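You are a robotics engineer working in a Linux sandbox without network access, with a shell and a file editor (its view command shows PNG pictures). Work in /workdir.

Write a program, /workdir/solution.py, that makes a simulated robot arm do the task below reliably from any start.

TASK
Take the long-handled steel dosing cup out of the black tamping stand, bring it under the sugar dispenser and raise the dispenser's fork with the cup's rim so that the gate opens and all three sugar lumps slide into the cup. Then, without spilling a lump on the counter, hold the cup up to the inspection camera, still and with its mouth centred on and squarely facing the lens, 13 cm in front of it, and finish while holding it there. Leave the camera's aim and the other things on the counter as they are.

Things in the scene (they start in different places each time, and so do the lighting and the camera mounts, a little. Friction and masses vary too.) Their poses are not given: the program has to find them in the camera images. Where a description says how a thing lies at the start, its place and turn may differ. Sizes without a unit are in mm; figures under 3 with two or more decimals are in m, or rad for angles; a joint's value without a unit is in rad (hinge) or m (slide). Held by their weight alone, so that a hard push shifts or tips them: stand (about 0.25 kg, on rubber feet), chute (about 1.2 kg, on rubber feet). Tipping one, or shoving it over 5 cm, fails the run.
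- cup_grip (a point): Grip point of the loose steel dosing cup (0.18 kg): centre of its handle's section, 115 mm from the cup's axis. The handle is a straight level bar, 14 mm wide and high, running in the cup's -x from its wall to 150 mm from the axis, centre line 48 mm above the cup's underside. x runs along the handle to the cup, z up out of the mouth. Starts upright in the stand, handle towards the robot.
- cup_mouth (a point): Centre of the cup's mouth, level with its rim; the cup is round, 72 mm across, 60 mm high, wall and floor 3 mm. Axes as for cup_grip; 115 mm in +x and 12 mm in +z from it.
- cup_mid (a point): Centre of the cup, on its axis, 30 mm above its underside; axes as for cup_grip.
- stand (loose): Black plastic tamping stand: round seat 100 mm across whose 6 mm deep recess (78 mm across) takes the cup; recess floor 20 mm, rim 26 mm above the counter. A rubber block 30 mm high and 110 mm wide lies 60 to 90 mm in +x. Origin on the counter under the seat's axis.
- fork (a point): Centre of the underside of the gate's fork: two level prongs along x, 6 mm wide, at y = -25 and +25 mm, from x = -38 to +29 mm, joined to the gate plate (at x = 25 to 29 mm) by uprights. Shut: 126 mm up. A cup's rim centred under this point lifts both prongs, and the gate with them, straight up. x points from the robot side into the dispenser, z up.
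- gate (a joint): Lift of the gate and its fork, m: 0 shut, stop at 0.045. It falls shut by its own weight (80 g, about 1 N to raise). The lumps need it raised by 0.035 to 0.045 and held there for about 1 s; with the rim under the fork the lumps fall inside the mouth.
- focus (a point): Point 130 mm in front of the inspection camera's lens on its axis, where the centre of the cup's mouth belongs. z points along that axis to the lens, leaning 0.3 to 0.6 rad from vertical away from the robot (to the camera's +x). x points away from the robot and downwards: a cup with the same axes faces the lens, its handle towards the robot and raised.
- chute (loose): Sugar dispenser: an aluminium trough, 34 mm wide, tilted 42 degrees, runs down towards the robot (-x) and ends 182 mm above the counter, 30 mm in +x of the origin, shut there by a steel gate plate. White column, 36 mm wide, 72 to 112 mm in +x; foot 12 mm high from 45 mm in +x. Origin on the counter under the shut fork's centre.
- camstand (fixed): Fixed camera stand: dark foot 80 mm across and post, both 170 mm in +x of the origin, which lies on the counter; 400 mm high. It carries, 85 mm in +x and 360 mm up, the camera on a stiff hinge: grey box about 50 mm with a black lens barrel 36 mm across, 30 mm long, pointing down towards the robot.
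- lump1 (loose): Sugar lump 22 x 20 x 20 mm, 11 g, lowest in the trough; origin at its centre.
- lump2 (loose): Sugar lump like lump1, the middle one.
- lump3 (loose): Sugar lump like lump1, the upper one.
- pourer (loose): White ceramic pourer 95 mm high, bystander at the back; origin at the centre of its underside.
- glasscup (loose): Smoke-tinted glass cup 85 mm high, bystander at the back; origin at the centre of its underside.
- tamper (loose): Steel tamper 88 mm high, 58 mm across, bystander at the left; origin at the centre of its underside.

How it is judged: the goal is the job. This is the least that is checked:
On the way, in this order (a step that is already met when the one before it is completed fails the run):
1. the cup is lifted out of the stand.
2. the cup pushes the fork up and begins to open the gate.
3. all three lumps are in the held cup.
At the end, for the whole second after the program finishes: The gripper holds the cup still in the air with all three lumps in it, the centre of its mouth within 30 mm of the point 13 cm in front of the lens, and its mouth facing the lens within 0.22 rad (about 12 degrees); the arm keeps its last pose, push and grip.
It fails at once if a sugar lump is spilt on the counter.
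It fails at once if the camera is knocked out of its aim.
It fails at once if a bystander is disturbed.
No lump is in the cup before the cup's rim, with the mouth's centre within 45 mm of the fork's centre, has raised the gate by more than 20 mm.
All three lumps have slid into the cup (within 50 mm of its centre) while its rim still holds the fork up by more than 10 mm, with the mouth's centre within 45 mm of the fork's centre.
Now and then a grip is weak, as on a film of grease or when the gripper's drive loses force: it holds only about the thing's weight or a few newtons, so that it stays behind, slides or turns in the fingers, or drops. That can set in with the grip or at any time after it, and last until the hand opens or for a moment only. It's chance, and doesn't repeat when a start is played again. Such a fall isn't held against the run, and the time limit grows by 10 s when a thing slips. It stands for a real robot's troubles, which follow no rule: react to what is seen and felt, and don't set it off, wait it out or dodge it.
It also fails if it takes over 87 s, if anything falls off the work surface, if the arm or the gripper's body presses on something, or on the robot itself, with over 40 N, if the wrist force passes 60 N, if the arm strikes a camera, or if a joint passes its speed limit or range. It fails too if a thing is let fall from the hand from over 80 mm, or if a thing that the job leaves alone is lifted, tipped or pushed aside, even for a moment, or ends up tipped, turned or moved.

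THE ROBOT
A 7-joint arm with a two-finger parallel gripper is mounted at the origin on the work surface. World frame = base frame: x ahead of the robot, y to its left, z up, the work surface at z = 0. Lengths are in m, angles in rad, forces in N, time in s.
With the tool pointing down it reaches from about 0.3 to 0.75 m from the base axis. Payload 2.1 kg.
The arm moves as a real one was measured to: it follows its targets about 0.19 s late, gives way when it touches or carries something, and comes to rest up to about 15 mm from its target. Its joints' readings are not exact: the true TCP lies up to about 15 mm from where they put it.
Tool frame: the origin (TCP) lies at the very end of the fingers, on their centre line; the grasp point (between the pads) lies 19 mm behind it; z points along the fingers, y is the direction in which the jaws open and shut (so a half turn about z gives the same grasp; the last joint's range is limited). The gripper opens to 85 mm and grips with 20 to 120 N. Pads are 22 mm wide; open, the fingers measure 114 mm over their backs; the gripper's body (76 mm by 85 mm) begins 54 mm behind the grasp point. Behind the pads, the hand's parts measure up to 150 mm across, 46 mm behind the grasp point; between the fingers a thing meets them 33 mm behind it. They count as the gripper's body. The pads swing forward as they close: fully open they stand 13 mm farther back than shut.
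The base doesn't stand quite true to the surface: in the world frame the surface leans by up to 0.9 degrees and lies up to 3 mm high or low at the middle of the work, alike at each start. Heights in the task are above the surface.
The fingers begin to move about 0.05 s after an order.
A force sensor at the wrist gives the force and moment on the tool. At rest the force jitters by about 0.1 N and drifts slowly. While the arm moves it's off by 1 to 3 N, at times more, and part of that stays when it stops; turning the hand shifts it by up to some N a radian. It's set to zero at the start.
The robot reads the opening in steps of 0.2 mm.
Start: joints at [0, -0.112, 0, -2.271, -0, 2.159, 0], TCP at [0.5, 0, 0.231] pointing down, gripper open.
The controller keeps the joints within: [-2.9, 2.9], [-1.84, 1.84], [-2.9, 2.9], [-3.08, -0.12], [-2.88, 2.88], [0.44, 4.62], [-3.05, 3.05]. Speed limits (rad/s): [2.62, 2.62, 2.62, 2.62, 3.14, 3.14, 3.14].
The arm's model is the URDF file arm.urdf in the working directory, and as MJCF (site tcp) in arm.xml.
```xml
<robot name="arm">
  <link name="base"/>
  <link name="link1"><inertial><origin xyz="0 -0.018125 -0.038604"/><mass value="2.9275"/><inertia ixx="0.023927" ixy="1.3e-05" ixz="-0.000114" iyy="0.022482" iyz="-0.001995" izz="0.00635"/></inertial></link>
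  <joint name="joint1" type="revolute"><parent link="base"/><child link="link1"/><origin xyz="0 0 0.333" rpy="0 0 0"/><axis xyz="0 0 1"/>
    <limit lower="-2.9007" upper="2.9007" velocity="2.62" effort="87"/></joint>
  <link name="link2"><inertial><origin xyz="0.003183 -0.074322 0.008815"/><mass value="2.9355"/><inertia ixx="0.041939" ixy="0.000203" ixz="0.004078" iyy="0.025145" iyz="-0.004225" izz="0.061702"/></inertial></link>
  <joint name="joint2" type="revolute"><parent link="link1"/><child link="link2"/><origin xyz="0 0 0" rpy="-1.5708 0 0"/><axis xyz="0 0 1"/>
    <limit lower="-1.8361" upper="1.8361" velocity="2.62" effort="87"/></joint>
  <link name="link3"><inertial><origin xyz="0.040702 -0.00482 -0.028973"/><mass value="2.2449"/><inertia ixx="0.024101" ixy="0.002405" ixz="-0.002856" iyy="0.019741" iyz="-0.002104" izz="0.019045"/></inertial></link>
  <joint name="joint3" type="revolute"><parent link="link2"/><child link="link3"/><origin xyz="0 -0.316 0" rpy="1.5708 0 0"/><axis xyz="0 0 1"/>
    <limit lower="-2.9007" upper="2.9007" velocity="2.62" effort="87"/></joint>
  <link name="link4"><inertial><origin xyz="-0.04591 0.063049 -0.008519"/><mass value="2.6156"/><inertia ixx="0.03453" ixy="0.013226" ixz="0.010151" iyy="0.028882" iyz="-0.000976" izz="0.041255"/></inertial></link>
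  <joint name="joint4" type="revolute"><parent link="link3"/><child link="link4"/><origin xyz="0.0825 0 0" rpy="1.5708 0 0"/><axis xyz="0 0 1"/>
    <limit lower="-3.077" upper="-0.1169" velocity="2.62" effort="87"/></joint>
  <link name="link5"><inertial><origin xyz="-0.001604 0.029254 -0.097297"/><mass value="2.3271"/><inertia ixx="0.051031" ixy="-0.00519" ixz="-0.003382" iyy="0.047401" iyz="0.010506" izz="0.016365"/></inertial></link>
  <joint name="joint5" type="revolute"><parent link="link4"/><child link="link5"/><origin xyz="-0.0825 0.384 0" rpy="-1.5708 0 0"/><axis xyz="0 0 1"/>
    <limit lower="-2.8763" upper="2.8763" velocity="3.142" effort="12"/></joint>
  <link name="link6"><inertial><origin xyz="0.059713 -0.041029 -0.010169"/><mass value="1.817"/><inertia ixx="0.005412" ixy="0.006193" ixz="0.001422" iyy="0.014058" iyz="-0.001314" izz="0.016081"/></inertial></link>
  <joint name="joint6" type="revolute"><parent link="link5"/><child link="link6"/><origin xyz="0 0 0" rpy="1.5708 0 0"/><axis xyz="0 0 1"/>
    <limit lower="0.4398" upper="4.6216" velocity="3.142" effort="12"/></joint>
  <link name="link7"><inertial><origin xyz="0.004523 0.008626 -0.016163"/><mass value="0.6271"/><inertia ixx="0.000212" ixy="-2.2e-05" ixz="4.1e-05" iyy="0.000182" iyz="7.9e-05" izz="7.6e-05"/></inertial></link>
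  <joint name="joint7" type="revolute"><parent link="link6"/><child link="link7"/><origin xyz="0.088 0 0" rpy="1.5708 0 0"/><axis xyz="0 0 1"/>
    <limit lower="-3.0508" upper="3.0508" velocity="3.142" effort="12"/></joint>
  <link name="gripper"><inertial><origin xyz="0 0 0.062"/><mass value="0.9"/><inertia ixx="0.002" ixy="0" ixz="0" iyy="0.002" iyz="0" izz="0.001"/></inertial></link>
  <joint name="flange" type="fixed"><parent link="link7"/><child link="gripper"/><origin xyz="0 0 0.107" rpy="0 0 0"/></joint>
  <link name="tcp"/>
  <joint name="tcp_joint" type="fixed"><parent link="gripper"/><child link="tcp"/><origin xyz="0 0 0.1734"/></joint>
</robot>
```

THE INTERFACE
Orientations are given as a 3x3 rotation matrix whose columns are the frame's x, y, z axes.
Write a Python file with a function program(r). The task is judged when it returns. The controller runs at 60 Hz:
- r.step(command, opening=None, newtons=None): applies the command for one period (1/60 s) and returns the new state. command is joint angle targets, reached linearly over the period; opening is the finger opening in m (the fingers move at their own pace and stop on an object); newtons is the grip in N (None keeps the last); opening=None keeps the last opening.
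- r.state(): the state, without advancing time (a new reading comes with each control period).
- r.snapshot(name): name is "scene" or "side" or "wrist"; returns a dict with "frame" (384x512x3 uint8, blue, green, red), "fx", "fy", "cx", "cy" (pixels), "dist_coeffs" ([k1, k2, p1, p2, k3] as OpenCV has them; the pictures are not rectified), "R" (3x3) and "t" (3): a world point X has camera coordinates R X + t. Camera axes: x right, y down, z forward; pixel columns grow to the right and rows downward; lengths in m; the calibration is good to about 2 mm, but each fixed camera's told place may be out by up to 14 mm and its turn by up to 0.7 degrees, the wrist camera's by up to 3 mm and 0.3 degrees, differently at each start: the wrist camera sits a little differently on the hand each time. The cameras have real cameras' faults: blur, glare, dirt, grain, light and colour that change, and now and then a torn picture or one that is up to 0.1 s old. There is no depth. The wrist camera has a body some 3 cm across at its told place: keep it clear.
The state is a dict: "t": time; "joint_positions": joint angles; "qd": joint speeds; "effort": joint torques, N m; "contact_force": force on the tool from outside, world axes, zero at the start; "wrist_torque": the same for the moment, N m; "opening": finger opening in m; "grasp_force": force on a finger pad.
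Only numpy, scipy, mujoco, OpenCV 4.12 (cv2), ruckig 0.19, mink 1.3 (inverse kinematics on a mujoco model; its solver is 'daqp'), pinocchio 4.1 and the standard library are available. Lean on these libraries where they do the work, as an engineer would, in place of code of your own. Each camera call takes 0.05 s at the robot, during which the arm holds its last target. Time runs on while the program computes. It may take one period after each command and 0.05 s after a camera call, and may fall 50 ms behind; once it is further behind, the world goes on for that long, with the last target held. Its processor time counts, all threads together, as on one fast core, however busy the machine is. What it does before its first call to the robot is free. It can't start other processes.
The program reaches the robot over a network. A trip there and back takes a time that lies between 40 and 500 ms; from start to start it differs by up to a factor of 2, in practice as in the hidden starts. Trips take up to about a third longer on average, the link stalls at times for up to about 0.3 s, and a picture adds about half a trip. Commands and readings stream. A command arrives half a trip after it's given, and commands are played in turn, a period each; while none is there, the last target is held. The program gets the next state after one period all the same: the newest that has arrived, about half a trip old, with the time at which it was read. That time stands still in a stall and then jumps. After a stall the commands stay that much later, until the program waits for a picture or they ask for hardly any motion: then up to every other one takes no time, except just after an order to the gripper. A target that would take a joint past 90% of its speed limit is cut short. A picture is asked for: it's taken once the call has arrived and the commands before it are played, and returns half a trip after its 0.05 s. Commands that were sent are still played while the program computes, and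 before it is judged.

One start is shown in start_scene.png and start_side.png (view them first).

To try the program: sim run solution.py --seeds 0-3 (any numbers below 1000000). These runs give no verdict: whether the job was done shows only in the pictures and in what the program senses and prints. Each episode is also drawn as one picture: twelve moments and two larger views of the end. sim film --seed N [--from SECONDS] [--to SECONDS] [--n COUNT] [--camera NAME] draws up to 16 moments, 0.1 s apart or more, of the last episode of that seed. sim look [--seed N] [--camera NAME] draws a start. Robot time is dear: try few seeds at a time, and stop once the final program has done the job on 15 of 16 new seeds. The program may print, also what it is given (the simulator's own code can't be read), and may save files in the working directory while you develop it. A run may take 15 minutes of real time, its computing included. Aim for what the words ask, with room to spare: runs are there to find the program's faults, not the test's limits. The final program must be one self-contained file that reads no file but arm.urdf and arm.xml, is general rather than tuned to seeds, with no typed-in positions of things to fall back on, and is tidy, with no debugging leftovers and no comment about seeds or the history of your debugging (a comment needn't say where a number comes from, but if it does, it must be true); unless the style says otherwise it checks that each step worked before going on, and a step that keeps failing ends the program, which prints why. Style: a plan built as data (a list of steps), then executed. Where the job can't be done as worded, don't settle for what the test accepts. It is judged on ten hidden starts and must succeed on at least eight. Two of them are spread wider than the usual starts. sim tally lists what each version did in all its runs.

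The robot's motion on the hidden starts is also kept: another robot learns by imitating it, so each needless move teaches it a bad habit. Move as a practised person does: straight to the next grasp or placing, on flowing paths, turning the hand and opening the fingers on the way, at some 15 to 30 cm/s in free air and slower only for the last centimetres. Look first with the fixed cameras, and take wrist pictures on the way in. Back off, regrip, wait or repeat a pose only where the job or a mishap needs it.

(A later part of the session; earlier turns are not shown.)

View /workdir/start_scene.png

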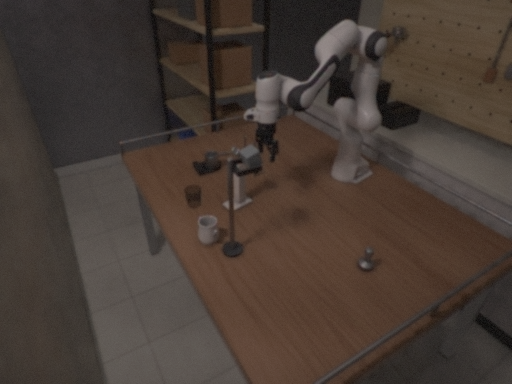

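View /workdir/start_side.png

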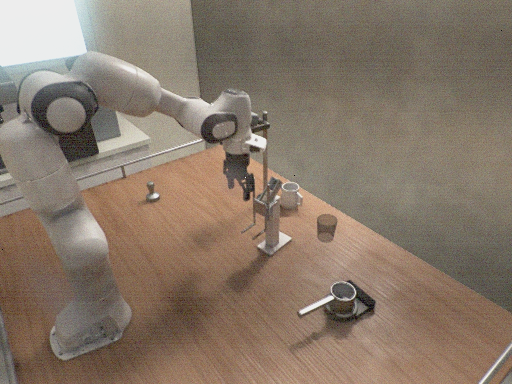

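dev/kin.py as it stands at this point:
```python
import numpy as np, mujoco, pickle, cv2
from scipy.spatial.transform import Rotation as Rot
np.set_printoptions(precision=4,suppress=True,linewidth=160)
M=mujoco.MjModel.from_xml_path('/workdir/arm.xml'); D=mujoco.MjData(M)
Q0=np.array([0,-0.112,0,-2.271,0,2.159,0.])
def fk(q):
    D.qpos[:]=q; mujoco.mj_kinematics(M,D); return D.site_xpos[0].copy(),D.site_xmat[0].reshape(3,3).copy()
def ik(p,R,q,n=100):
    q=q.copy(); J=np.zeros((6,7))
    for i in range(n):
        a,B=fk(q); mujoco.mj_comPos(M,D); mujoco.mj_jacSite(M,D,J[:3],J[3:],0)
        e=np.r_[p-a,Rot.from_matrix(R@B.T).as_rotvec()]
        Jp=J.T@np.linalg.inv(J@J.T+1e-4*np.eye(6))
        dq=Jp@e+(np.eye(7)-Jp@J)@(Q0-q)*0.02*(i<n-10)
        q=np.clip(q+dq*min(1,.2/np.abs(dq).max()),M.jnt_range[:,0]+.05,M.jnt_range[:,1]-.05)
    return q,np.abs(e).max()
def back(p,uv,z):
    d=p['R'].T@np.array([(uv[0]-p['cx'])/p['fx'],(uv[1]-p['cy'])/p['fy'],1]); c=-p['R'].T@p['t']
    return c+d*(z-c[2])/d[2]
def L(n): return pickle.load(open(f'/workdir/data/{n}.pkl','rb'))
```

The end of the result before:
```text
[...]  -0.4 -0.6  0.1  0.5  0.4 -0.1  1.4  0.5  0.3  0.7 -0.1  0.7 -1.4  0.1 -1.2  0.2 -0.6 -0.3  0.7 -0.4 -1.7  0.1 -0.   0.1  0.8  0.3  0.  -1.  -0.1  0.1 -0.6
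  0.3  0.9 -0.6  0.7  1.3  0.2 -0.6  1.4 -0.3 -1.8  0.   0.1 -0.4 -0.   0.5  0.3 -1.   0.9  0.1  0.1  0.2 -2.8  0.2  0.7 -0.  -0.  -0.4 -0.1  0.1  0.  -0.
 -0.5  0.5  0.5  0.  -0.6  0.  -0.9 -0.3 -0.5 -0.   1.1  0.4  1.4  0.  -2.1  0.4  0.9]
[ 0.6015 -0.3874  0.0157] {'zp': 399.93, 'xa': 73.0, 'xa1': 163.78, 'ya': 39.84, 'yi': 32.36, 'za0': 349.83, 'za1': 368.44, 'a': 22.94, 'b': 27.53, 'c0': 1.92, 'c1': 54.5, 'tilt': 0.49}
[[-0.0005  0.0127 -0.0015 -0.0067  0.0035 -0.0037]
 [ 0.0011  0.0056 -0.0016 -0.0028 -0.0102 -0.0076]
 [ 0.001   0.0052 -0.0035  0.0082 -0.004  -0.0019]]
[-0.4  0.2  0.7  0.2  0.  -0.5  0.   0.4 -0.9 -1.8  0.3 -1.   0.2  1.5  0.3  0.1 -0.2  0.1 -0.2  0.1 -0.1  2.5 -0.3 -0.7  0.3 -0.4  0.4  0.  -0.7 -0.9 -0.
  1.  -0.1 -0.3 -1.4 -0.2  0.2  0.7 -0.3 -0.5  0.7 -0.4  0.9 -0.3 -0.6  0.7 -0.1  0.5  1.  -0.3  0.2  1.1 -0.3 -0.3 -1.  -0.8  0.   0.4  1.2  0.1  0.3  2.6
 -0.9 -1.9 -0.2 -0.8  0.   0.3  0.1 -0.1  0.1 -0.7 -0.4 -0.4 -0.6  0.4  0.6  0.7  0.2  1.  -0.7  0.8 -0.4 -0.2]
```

```bash
cd /workdir; cat > dev/shapefit.py <<'E'
"""offline: refine the parts' sizes against the close-ups"""
from kin import *
from scipy.optimize import least_squares
import sys
def box(x0,x1,y0,y1,z0,z1,R=np.eye(3),o=(0,0,0)):
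    return ('b',R@np.array([x0+x1,y0+y1,z0+z1])/2+o,np.abs([x1-x0,y1-y0,z1-z0])/2,R)
def cyl(x,y,r,z0,z1,R=np.eye(3),o=(0,0,0)): return ('c',R@np.array([x,y,(z0+z1)/2])+o,np.array([r,r,(z1-z0)/2]),R)
def ry(a): return Rot.from_euler('y',a).as_matrix()
def chute(d):
    g=[box(45,d['xf'],-d['w'],d['w'],d['zf'],12),box(72,112,-18,18,12,d['zc']),box(25,29,-d['wg'],d['wg'],d['zg0'],d['zg']),
       box(d['t0'],d['tl'],-d['wt'],d['wt'],d['tb'],d['th'],ry(-np.radians(42)),(30,0,182))]
    for s in (-1,1):
        g+=[box(-38,29,s*22,s*28,126,d['zp']),box(d['ux'],29,s*22,s*28,d['zp'],d['zg0']),box(d['xr0'],d['xr1'],s*d['yr0'],s*d['yr1'],d['zr0'],d['zr1'])]
    return g
def cam(d):
    R=ry(d['tilt']);o=(85,0,360)
    g=[cyl(170,0,40,0,d['zf']),cyl(170,0,d['rp'],d['zf'],400),box(-d['a'],d['a'],-d['b'],d['b'],d['c0'],d['c1'],R,o),cyl(0,0,18,d['l0'],d['c0'],R,o),box(d['xc'],d['xa1'],-d['yi'],d['yi'],d['za0'],d['za1'])]
    for s in (-1,1): g+=[box(d['xa'],d['xa1'],s*d['yi'],s*d['ya'],d['za0'],d['za1'])]
    return g
def cup(d):
    R=Rot.from_euler('z',d['yaw']).as_matrix(); o=(d['ox'],d['oy'],0)
    return [cyl(0,0,50,d['z0'],26),box(60,90,-55,55,d['z0'],30),box(d['px'],60,-d['pw'],d['pw'],d['z0'],d['pz']),cyl(0,0,36,20,80,R,o),cyl(0,0,33,79,80.1,R,o),box(d['hx'],-36,-7,7,61,75,R,o)]
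def samples(gs,eye):
    P=[];T=[]
    for k,c,h,R,n in gs:
        p=[];t=[]
        if k=='b':
            for a in range(3):
                b,e=(a+1)%3,(a+2)%3
                for s1 in(-1,1):
                    for s2 in(-1,1):
                        u=np.zeros((n[a],3)); u[:,a]=((np.arange(n[a])+.5)/max(n[a],1)*2-1)*h[a]; u[:,b]=s1*h[b]; u[:,e]=s2*h[e]; p.append(u); t.append(np.tile(np.eye(3)[a],(n[a],1)))
        else:
            a=np.arange(n[0]*3)/(n[0]*3)*2*np.pi
            for s in(-1,1): p.append(np.c_[h[0]*np.cos(a),h[0]*np.sin(a),0*a+s*h[2]]); t.append(np.c_[-np.sin(a),np.cos(a),0*a])
            e=R.T@(eye-c); a0=np.arctan2(e[1],e[0]); da=np.arccos(min(1,h[0]/np.hypot(e[0],e[1]))); z=((np.arange(n[2])+.5)/max(n[2],1)*2-1)*h[2]
            for s in(-1,1): p.append(np.c_[0*z+h[0]*np.cos(a0+s*da),0*z+h[0]*np.sin(a0+s*da),z]); t.append(np.tile([0,0,1.],(n[2],1)))
        P.append(np.vstack(p)@R.T+c); T.append(np.vstack(t)@R.T)
    return np.vstack(P),np.vstack(T)
def visible(gs,eye,P):
    v=np.ones(len(P),bool)
    for k,c,h,R,n in gs:
        o=R.T@(eye-c); dd=(P-eye)@R; h=h-.15
        with np.errstate(all='ignore'):
            t1=(-h-o)/dd; t2=(h-o)/dd; lo=np.minimum(t1,t2); hi=np.maximum(t1,t2)
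            if k=='b': a,b=lo.max(1),hi.min(1)
            else:
                A=(dd[:,:2]**2).sum(1);B=dd[:,:2]@o[:2];Cc=o[:2]@o[:2]-h[0]**2; s=np.sqrt(B*B-A*Cc)
                a=np.maximum((-B-s)/A,lo[:,2]); b=np.minimum((-B+s)/A,hi[:,2])
        v&=~((a<b)&(a<1)&(h.min()>0))
    return v
def feat(f):
    f=f.astype(np.float32)+8; l=np.log(f); return cv2.GaussianBlur(np.dstack([l.mean(2),2*(l[...,2]-l[...,0])]),(0,0),.8)
def run(fn,dims,pose,W,err0=None,name='z'):
    names=list(dims); nd=len(names); x=np.r_[pose,list(dims.values()),np.zeros(6*len(W)) if err0 is None else np.ravel(err0)]; x0=x.copy()
    N=[np.round(2*g[2]/4).astype(int) for g in fn(dims)]; F=[feat(p['frame']) for p in W]
    def geo(x,k):
        gs=[g+(n,) for g,n in zip(fn(dict(zip(names,x[3:]))),N)]; p=W[k]; e=x[3+nd+6*k:][:6]
        Re=Rot.from_rotvec(e[3:]).as_matrix(); R=Re@p['R']@Rot.from_euler('z',x[2]).as_matrix(); t=(Re@(p['R']@[x[0],x[1],0]+p['t'])+e[:3])*1000
        eye=-R.T@t; P,T=samples(gs,eye); pr=lambda X:(X@R.T+t)[:,:2]/(X@R.T+t)[:,2:]*p['fx']+[p['cx'],p['cy']]
        return gs,eye,P,pr(P),pr(P+T)
    for reach in ([14,10,8,6] if err0 is None else [])+[4,3,2,2,2]:
        obs=[]
        for k in range(len(W)):
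            gs,eye,P,u,u2=geo(x,k); v=visible(gs,eye,P)&(u[:,0]>5)&(u[:,0]<505)&(u[:,1]>5)&((u[:,1]<240)|((abs(u[:,0]-220)<105)&(u[:,1]<330)))
            t=u2-u; t/=np.linalg.norm(t,axis=1)[:,None]; n=np.c_[-t[:,1],t[:,0]]; s=np.arange(-reach-1,reach+1.1,.5)
            g=(u[v,None]+s[None,:,None]*n[v,None]).astype(np.float32); pr=cv2.remap(F[k],g[...,0],g[...,1],cv2.INTER_CUBIC)
            m=np.linalg.norm(pr[:,2:]-pr[:,:-2],axis=2); mm=m*np.exp(-.5*(s[1:-1]/reach)**2*(reach>2)); j=mm[:,1:-1].argmax(1)+1; i=np.arange(len(j))
            a,b,c=m[i,j-1],m[i,j],m[i,j+1]; off=s[1:-1][j]+.5*np.clip(.5*(a-c)/(a-2*b+c-1e-9),-.5,.5); w=b/(b+.08)*(b>=a)*(b>=c)
            obs.append((v,u[v]+off[:,None]*n[v],n[v],w))
        def res(x):
            r=[]
            for k,(v,q,n,w) in enumerate(obs):
                r.append(w*((geo(x,k)[3][v]-q)*n).sum(1)); e=x[3+nd+6*k:][:6]; r.append(np.r_[e[:3]/.02,e[3:]/.03])
            r.append((x-x0)[3:3+nd]/np.array([.3 if n in('tilt','yaw') else 6 if reach<5 else .3 for n in names]))
            return np.concatenate(r)
        x=least_squares(res,x,loss='cauchy',f_scale=max(.5,reach/4),x_scale='jac',max_nfev=4).x
    print(x[:3],{n:round(float(v),2) for n,v in zip(names,x[3:])}); print(x[3+nd:].reshape(-1,6)*1000)
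    ims=[]
    for k,p in enumerate(W):
        gs,eye,P,u,_=geo(x,k); u=u[visible(gs,eye,P)]; im=cv2.resize(p['frame'],None,fx=3,fy=3,interpolation=cv2.INTER_CUBIC)
        for a in (u+.5)*3-.5: cv2.circle(im,tuple(np.round(a*8).astype(int)),10,(0,0,255),-1,cv2.LINE_AA,3)
        c=int(np.clip(np.median(u[:,0])*3,330,1200)); ims.append(im[:960,c-330:c+330])
    ims+=[0*ims[0]]*6; cv2.imwrite(f'pics/{name}.png',np.vstack([np.hstack(ims[:3]),np.hstack(ims[3:6])]))
    return x
if __name__=='__main__':
    pics,log=L('survey11'); W=[p for n,p,s in pics if n=='wrist']
    w=sys.argv[1]
    if w=='chute': run(chute,dict(xf=165,w=35,zf=2,zc=215,wg=28,zg0=186,zg=234,t0=0,tl=128,wt=17,tb=-3,th=27,zp=131,ux=25,xr0=31,xr1=35,yr0=29,yr1=35,zr0=166,zr1=309),[.6089,.1748,-.2521],[W[i] for i in(4,5,7,3,6)],
      [[.0006,.0047,-.0013,-.0106,.0008,-.0203],[.0067,.0011,-.0032,.0139,-.0026,-.0178],[.0021,.0068,.0001,-.0214,.0038,.0093],[.0006,.0047,-.0013,-.0106,.0008,-.0203],[.0021,.0068,.0001,-.0214,.0038,.0093]],name=w)
    if w=='cam': run(cam,dict(tilt=.49,zf=10,rp=9,a=23,b=27,c0=1,c1=54,l0=-30,xc=150,xa=73,xa1=164,yi=32,ya=40,za0=350,za1=369),[.6015,-.3874,.0157],[W[i] for i in(9,10,12,11,13,14)],
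      [[-.0005,.0127,-.0015,-.0067,.0035,-.0037],[.0011,.0056,-.0016,-.0028,-.0102,-.0076],[.001,.0052,-.0035,.0082,-.004,-.0019]]+[[.001,.0056,-.0016,-.003,-.005,-.005]]*3,name=w)
    if w=='cup': run(cup,dict(yaw=0,ox=0,oy=0,z0=2,px=0,pw=50,pz=14,hx=-150),[.606,-.05,.36],[W[i] for i in(0,1,2,8,7)],name=w)
E
for w in chute cam cup; do OMP_NUM_THREADS=1 python dev/shapefit.py $w > /tmp/$w.txt 2>&1 & done; wait; cat /tmp/{chute,cam,cup}.txt
```

View /workdir/pics/chute.png

View /workdir/pics/cam.png

View /workdir/pics/cup.png

```text
[ 0.6066  0.1762 -0.2554] {'xf': 153.69, 'w': 35.27, 'zf': 3.8, 'zc': 213.0, 'wg': 28.18, 'zg0': 180.59, 'zg': 229.89, 't0': -4.1, 'tl': 124.5, 'wt': 16.91, 'tb': -3.85, 'th': 23.96, 'zp': 130.79, 'ux': 24.82, 'xr0': 31.92, 'xr1': 35.58, 'yr0': 27.09, 'yr1': 35.18, 'zr0': 164.5, 'zr1': 303.88}
[[ -0.7583   8.3574  -4.8926 -10.7685  -2.7593 -21.5303]
 [  5.1959   3.9048 -10.832   15.3081  -7.3404 -15.8312]
 [  0.6403  13.5526  -1.6339 -14.5292   8.4915   6.8366]
 [  0.3525  10.8927  -2.8935  -8.1262   2.2344 -23.663 ]
 [  1.0588  14.3029  -2.62    -8.891    3.3759  12.3156]]
[ 0.6024 -0.385  -0.0041] {'tilt': 0.52, 'zf': 9.24, 'rp': 9.07, 'a': 24.05, 'b': 27.78, 'c0': 0.26, 'c1': 54.59, 'l0': -29.8, 'xc': 146.25, 'xa': 72.15, 'xa1': 162.08, 'yi': 32.28, 'ya': 40.53, 'za0': 349.28, 'za1': 369.01}
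[[ -3.7682  12.1172  -5.2533 -10.2818  10.2247   3.7787]
 [ -2.4334   3.2364  -3.7489  -8.9283   0.1928 -22.1967]
 [  0.1483  -1.9152   0.1359 -10.3405  -1.3413 -26.7486]
 [  0.4086  13.0156   1.6054  12.6865  -3.0508  11.6633]
 [  2.8392  18.8446  -9.4553  22.7171  -8.5316  20.8733]
 [ -0.3859   6.6149   6.1882  -2.8324  -0.9237  -0.9244]]
[ 0.5942 -0.0639  0.2948] {'yaw': 0.07, 'ox': 4.79, 'oy': -1.63, 'z0': 16.33, 'px': -0.42, 'pw': 53.6, 'pz': 20.18, 'hx': -154.61}
[[   1.2733    3.8366    3.303   -25.8181   29.4212 -149.5448]
 [ -24.9114    2.1484   10.3325   20.695   123.6828    4.681 ]
 [  27.2012    0.8142   -3.7097  -35.5636  -33.2109   70.5546]
 [  29.4438    1.7769   -0.1067  -36.5129  -38.2644   79.6874]
 [  -5.1578   22.7507   -4.355    41.7763   35.4432   -3.1457]]
```

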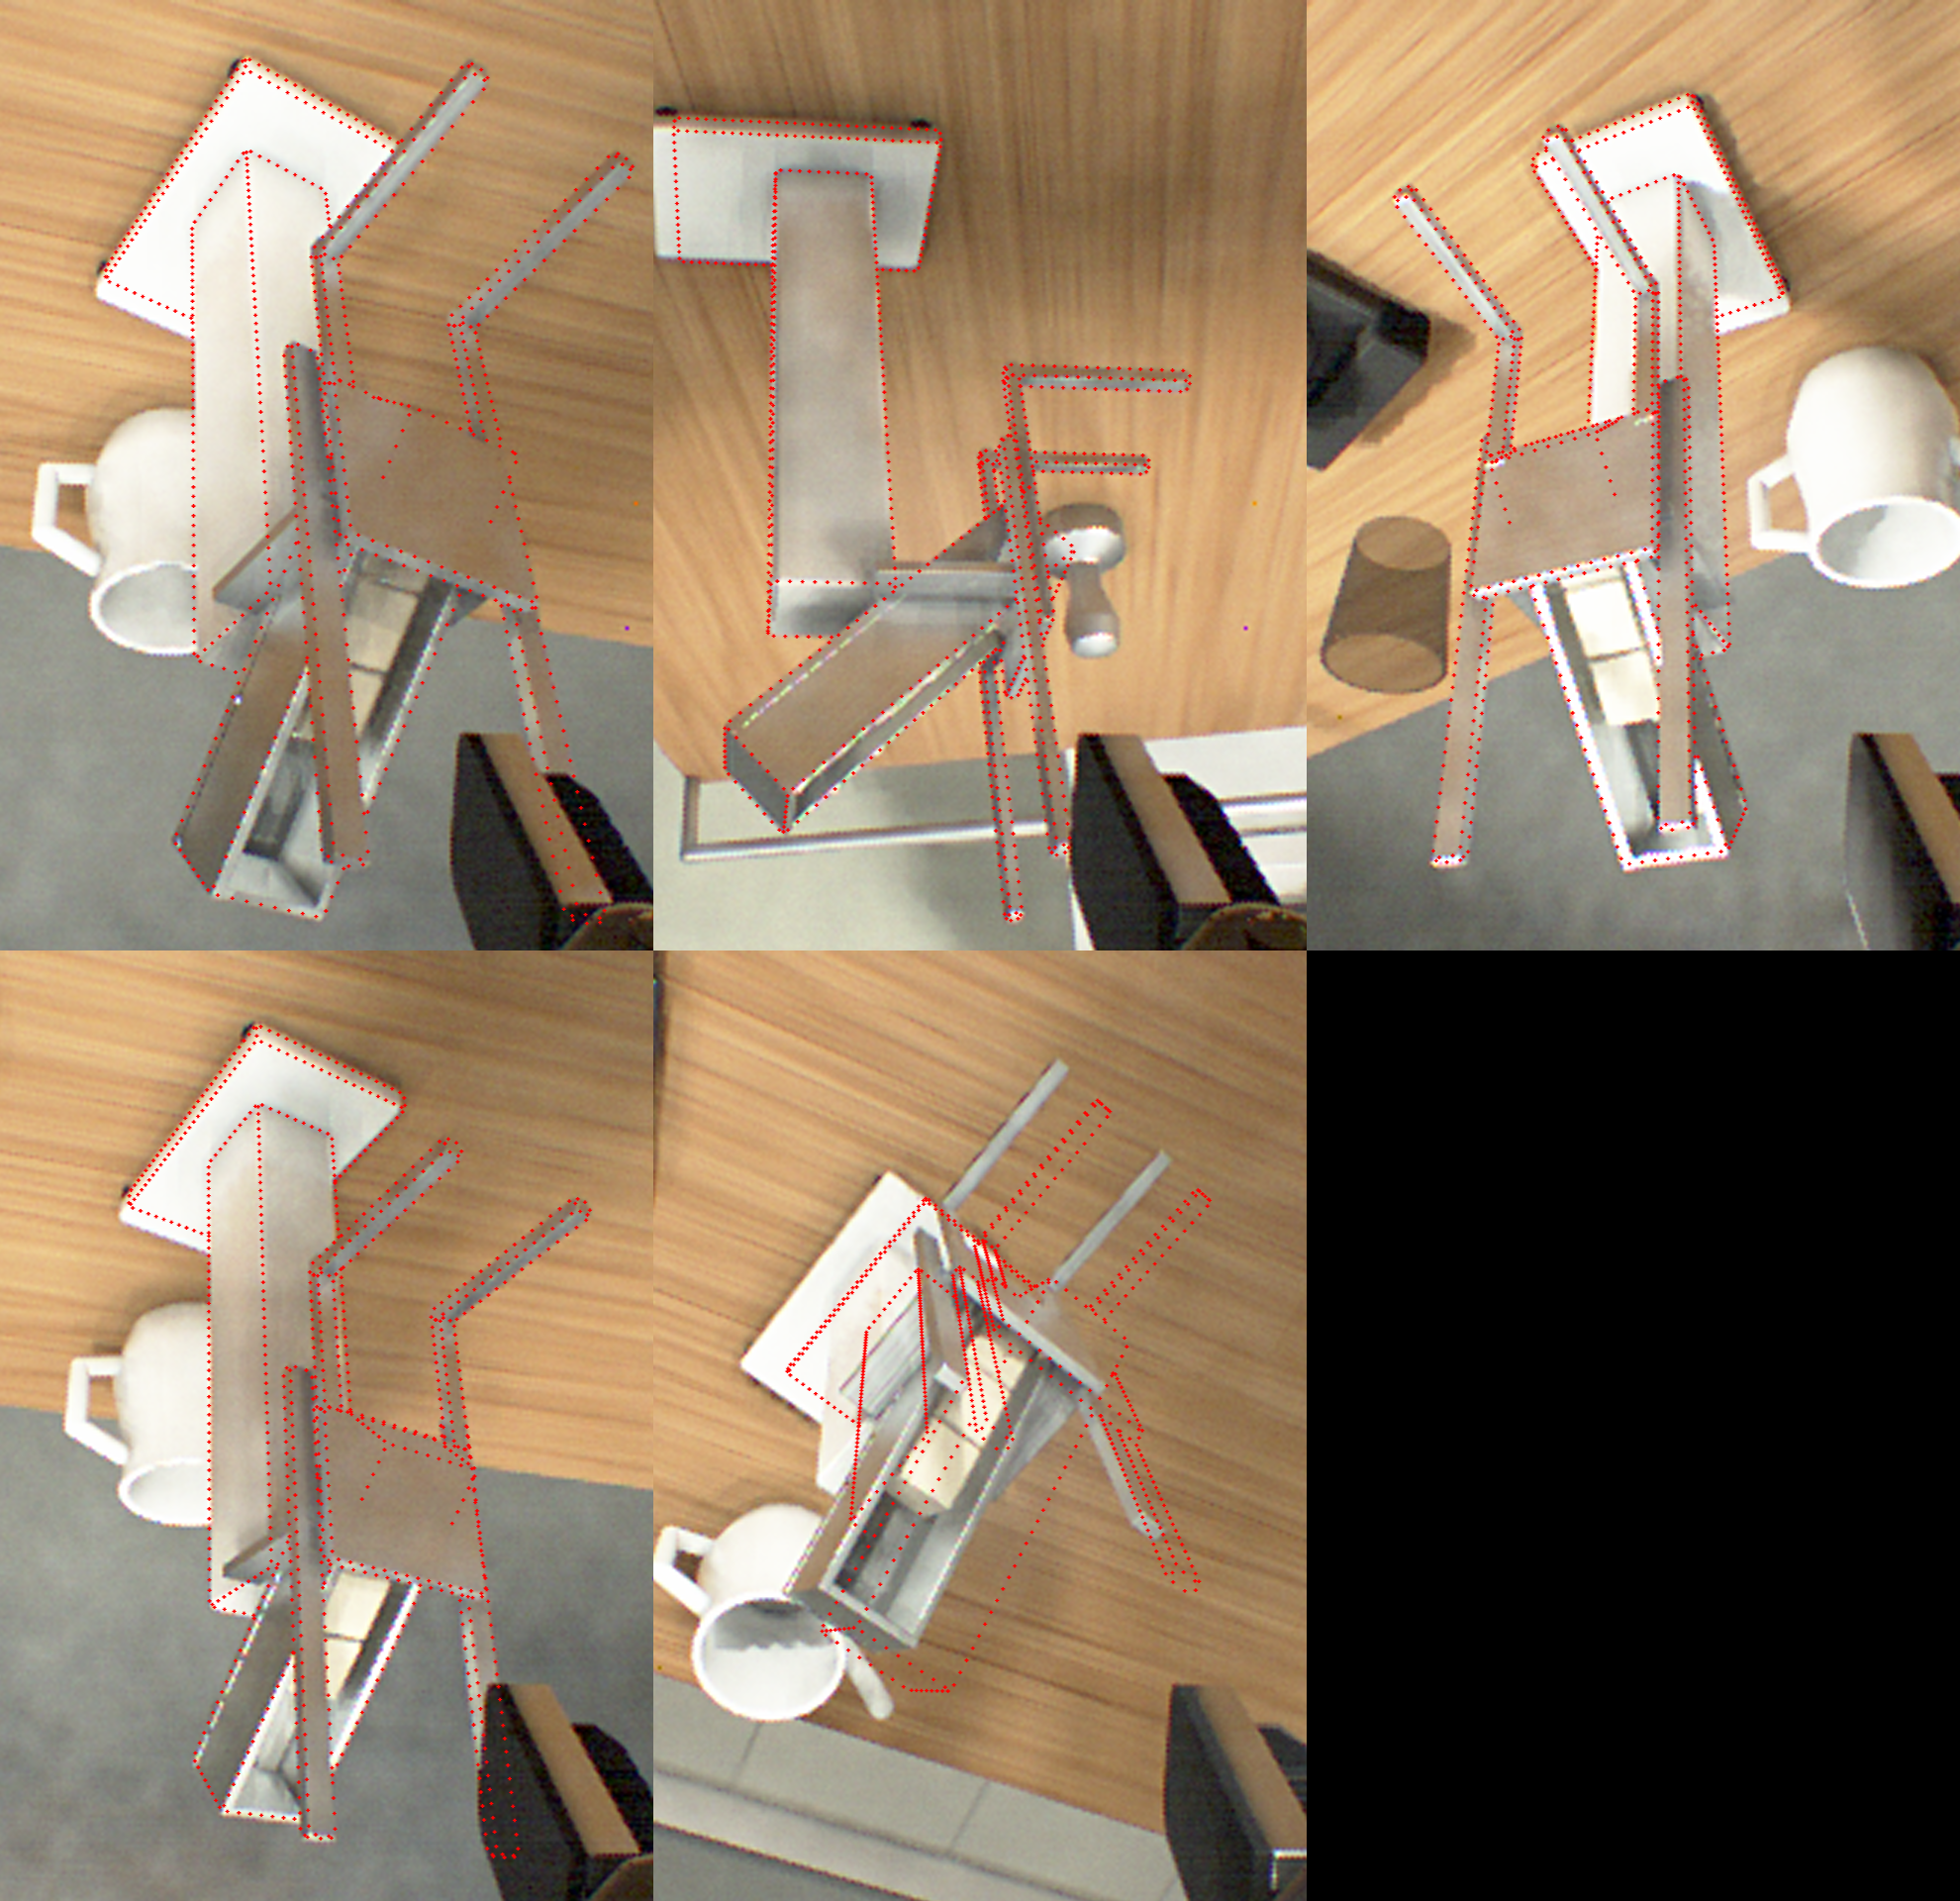

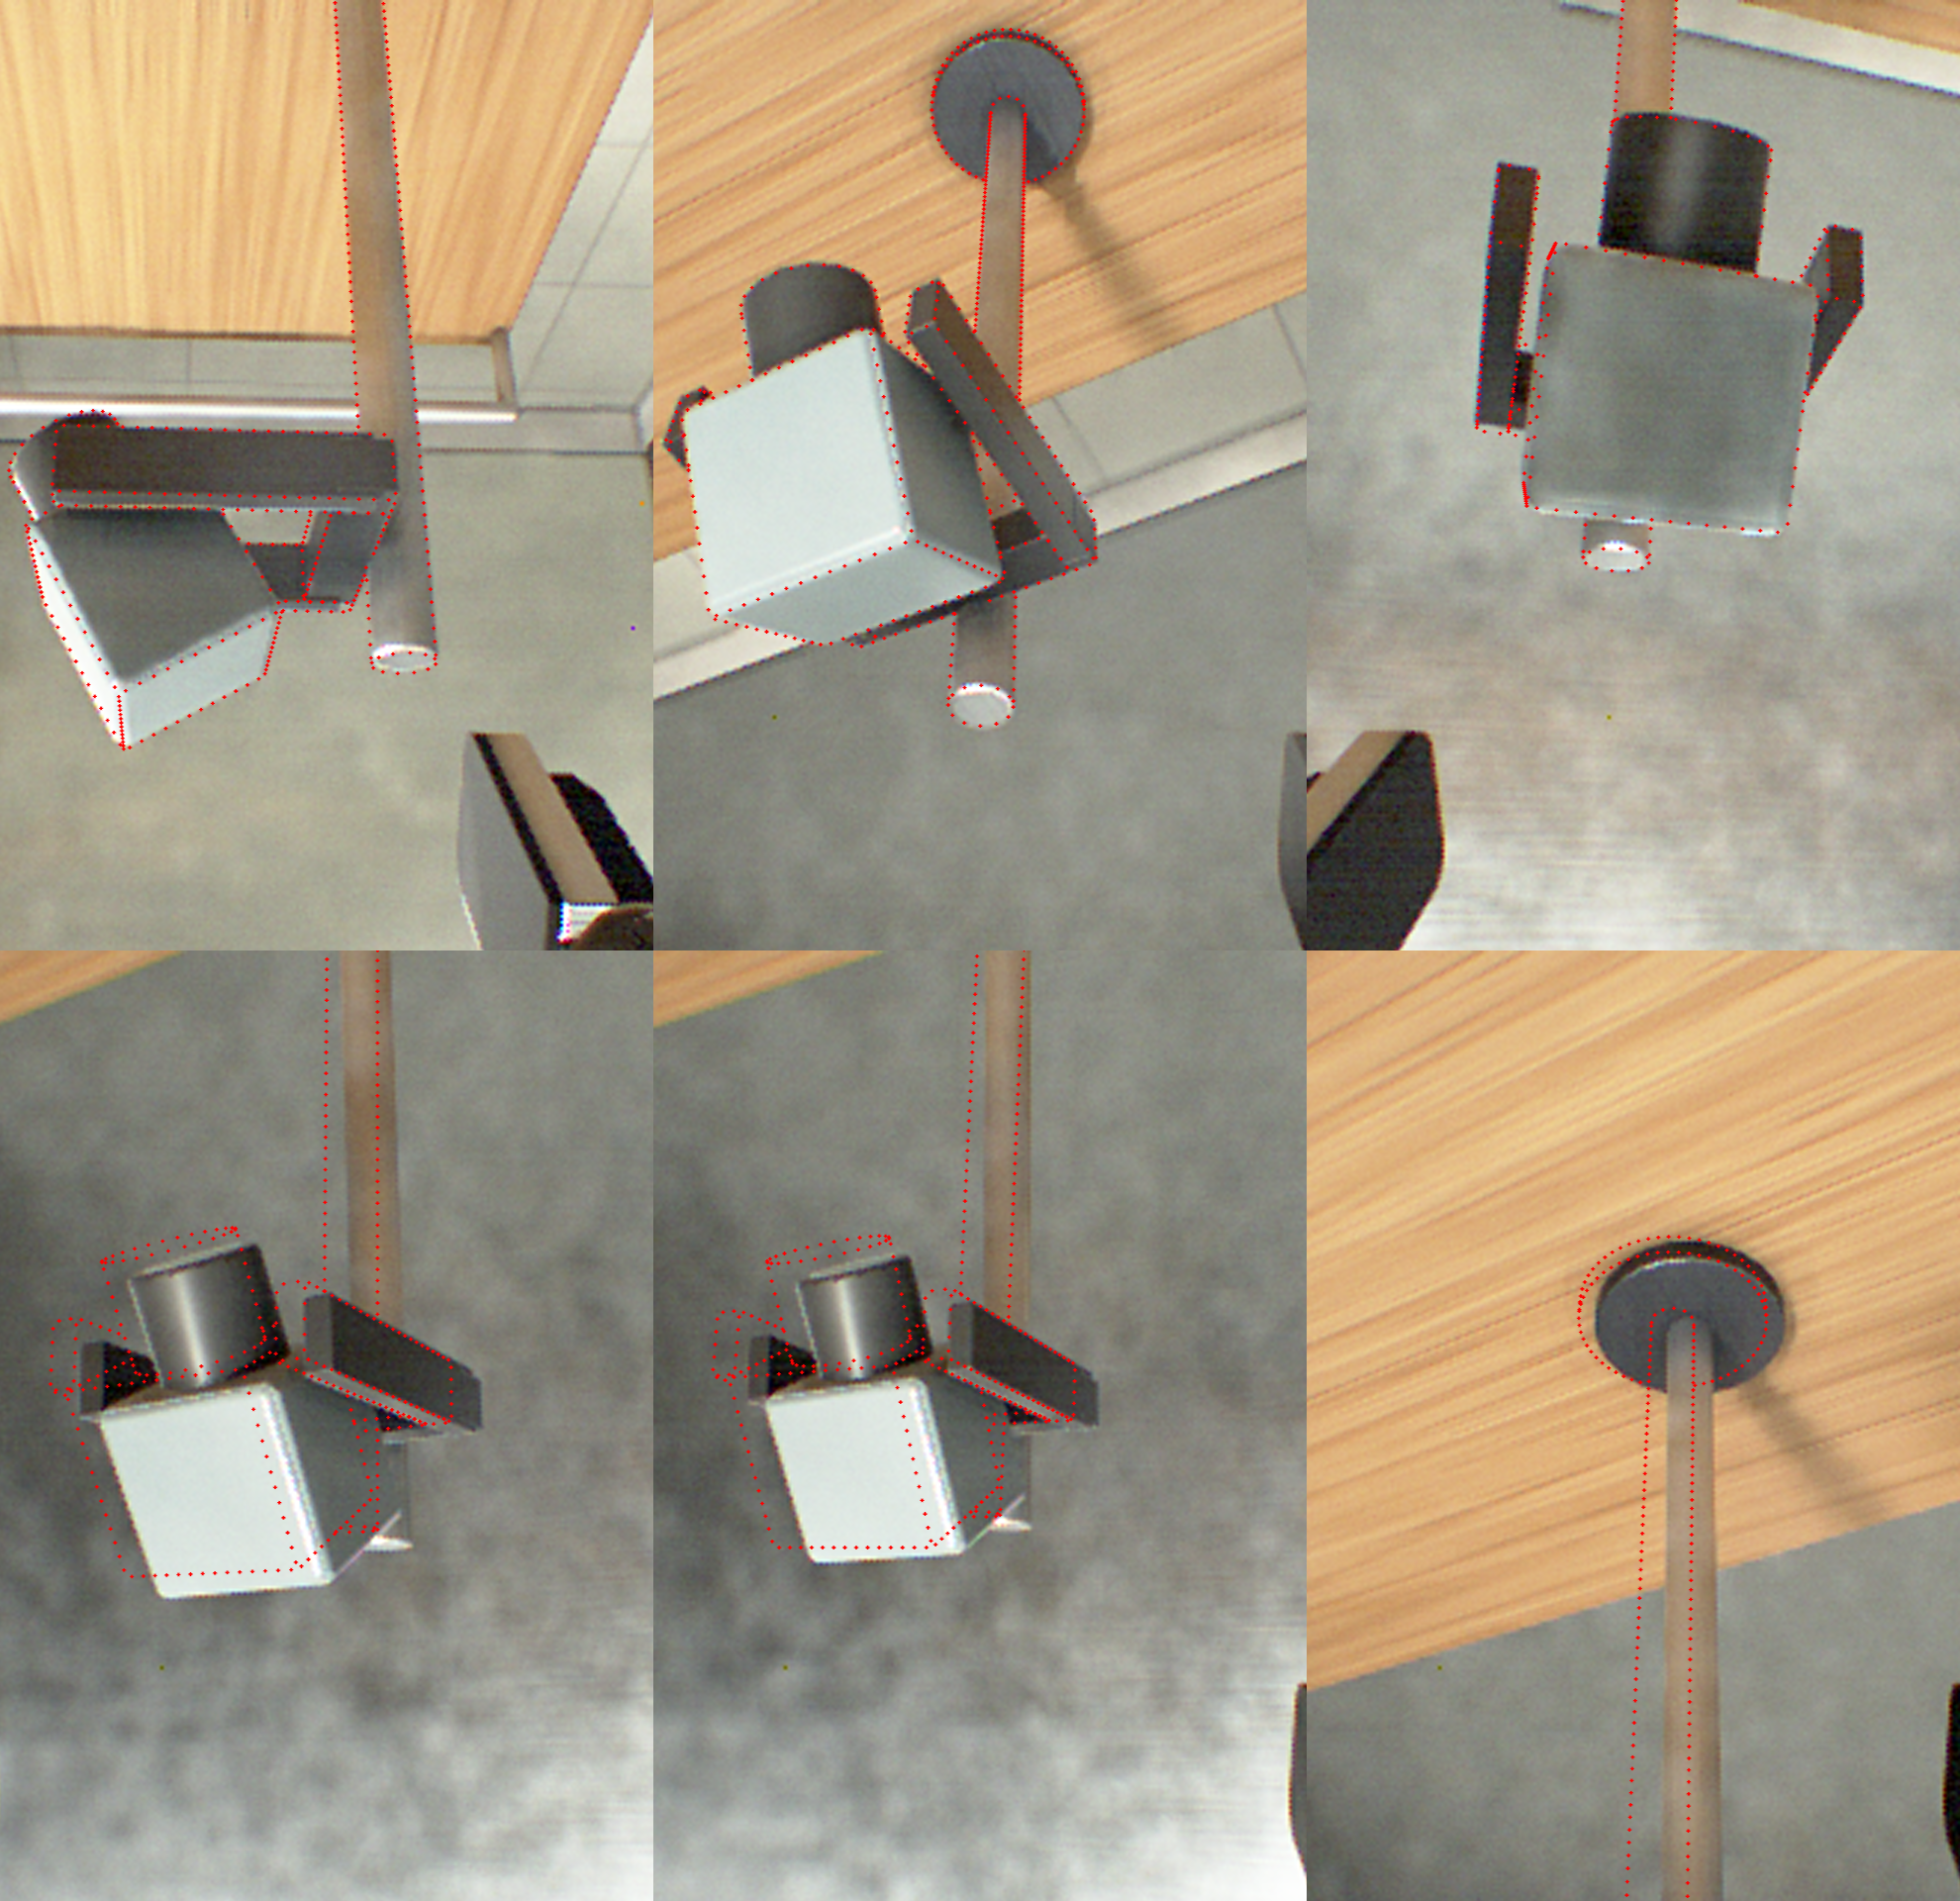

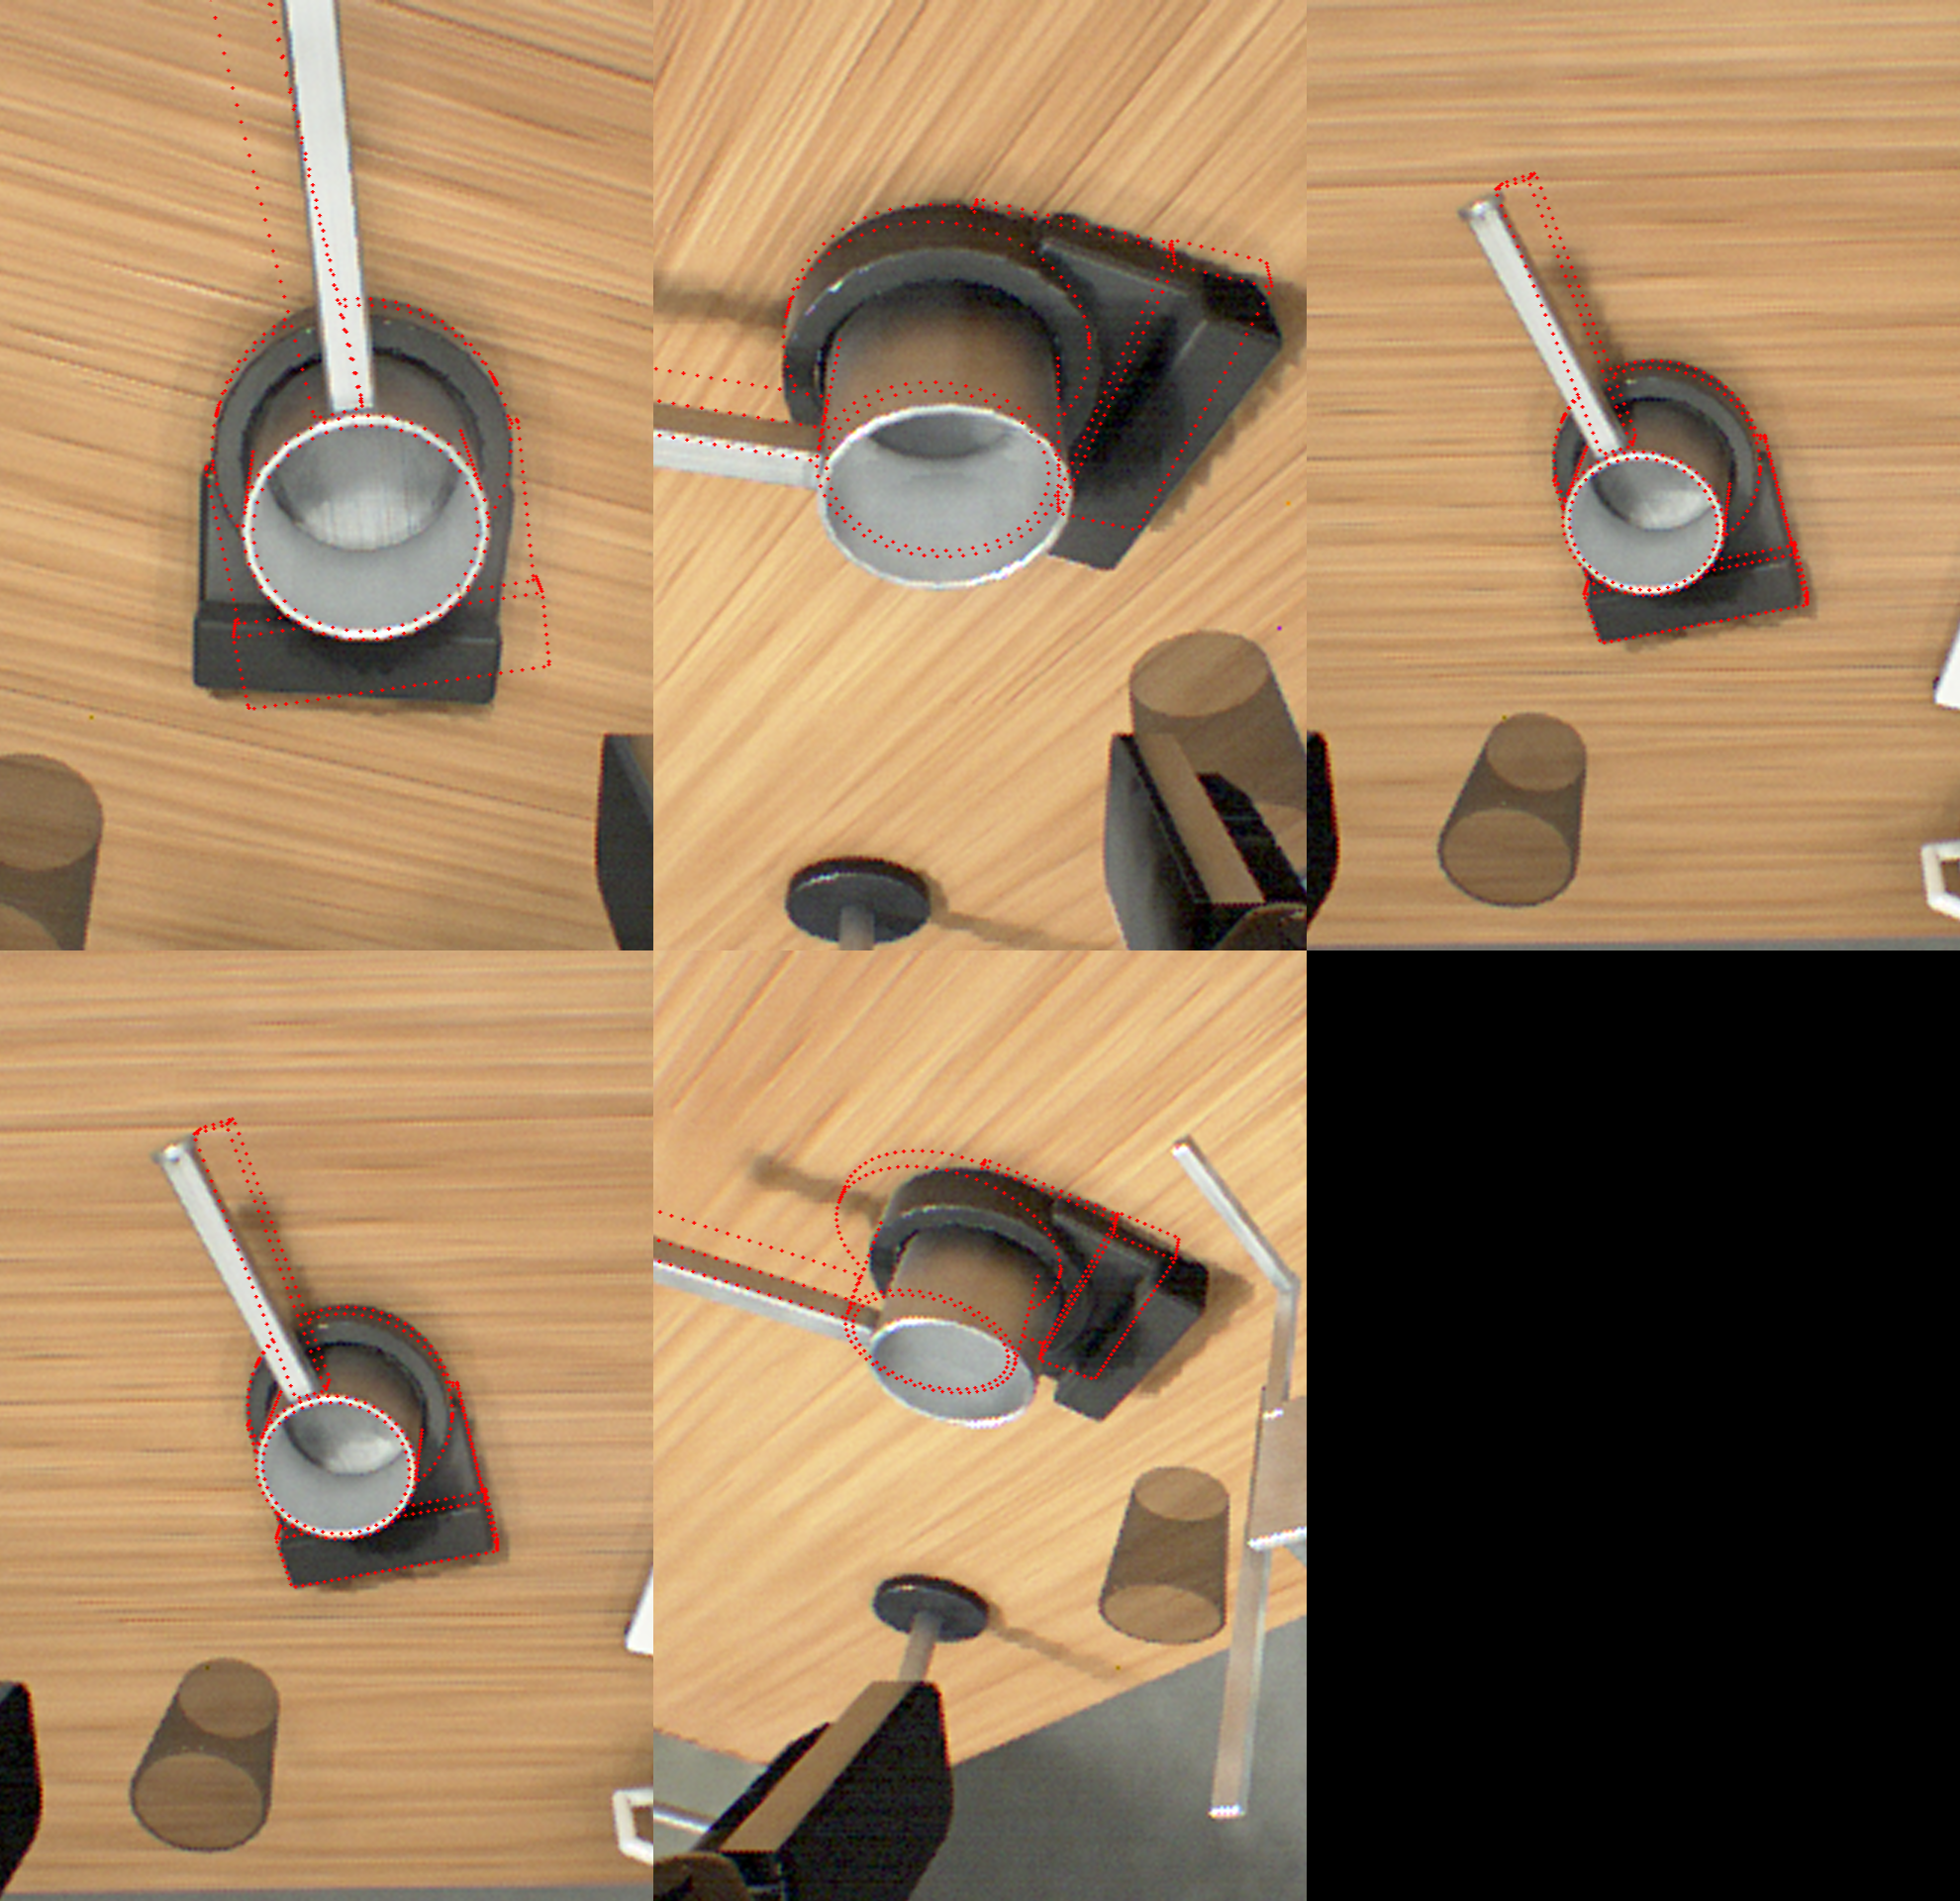

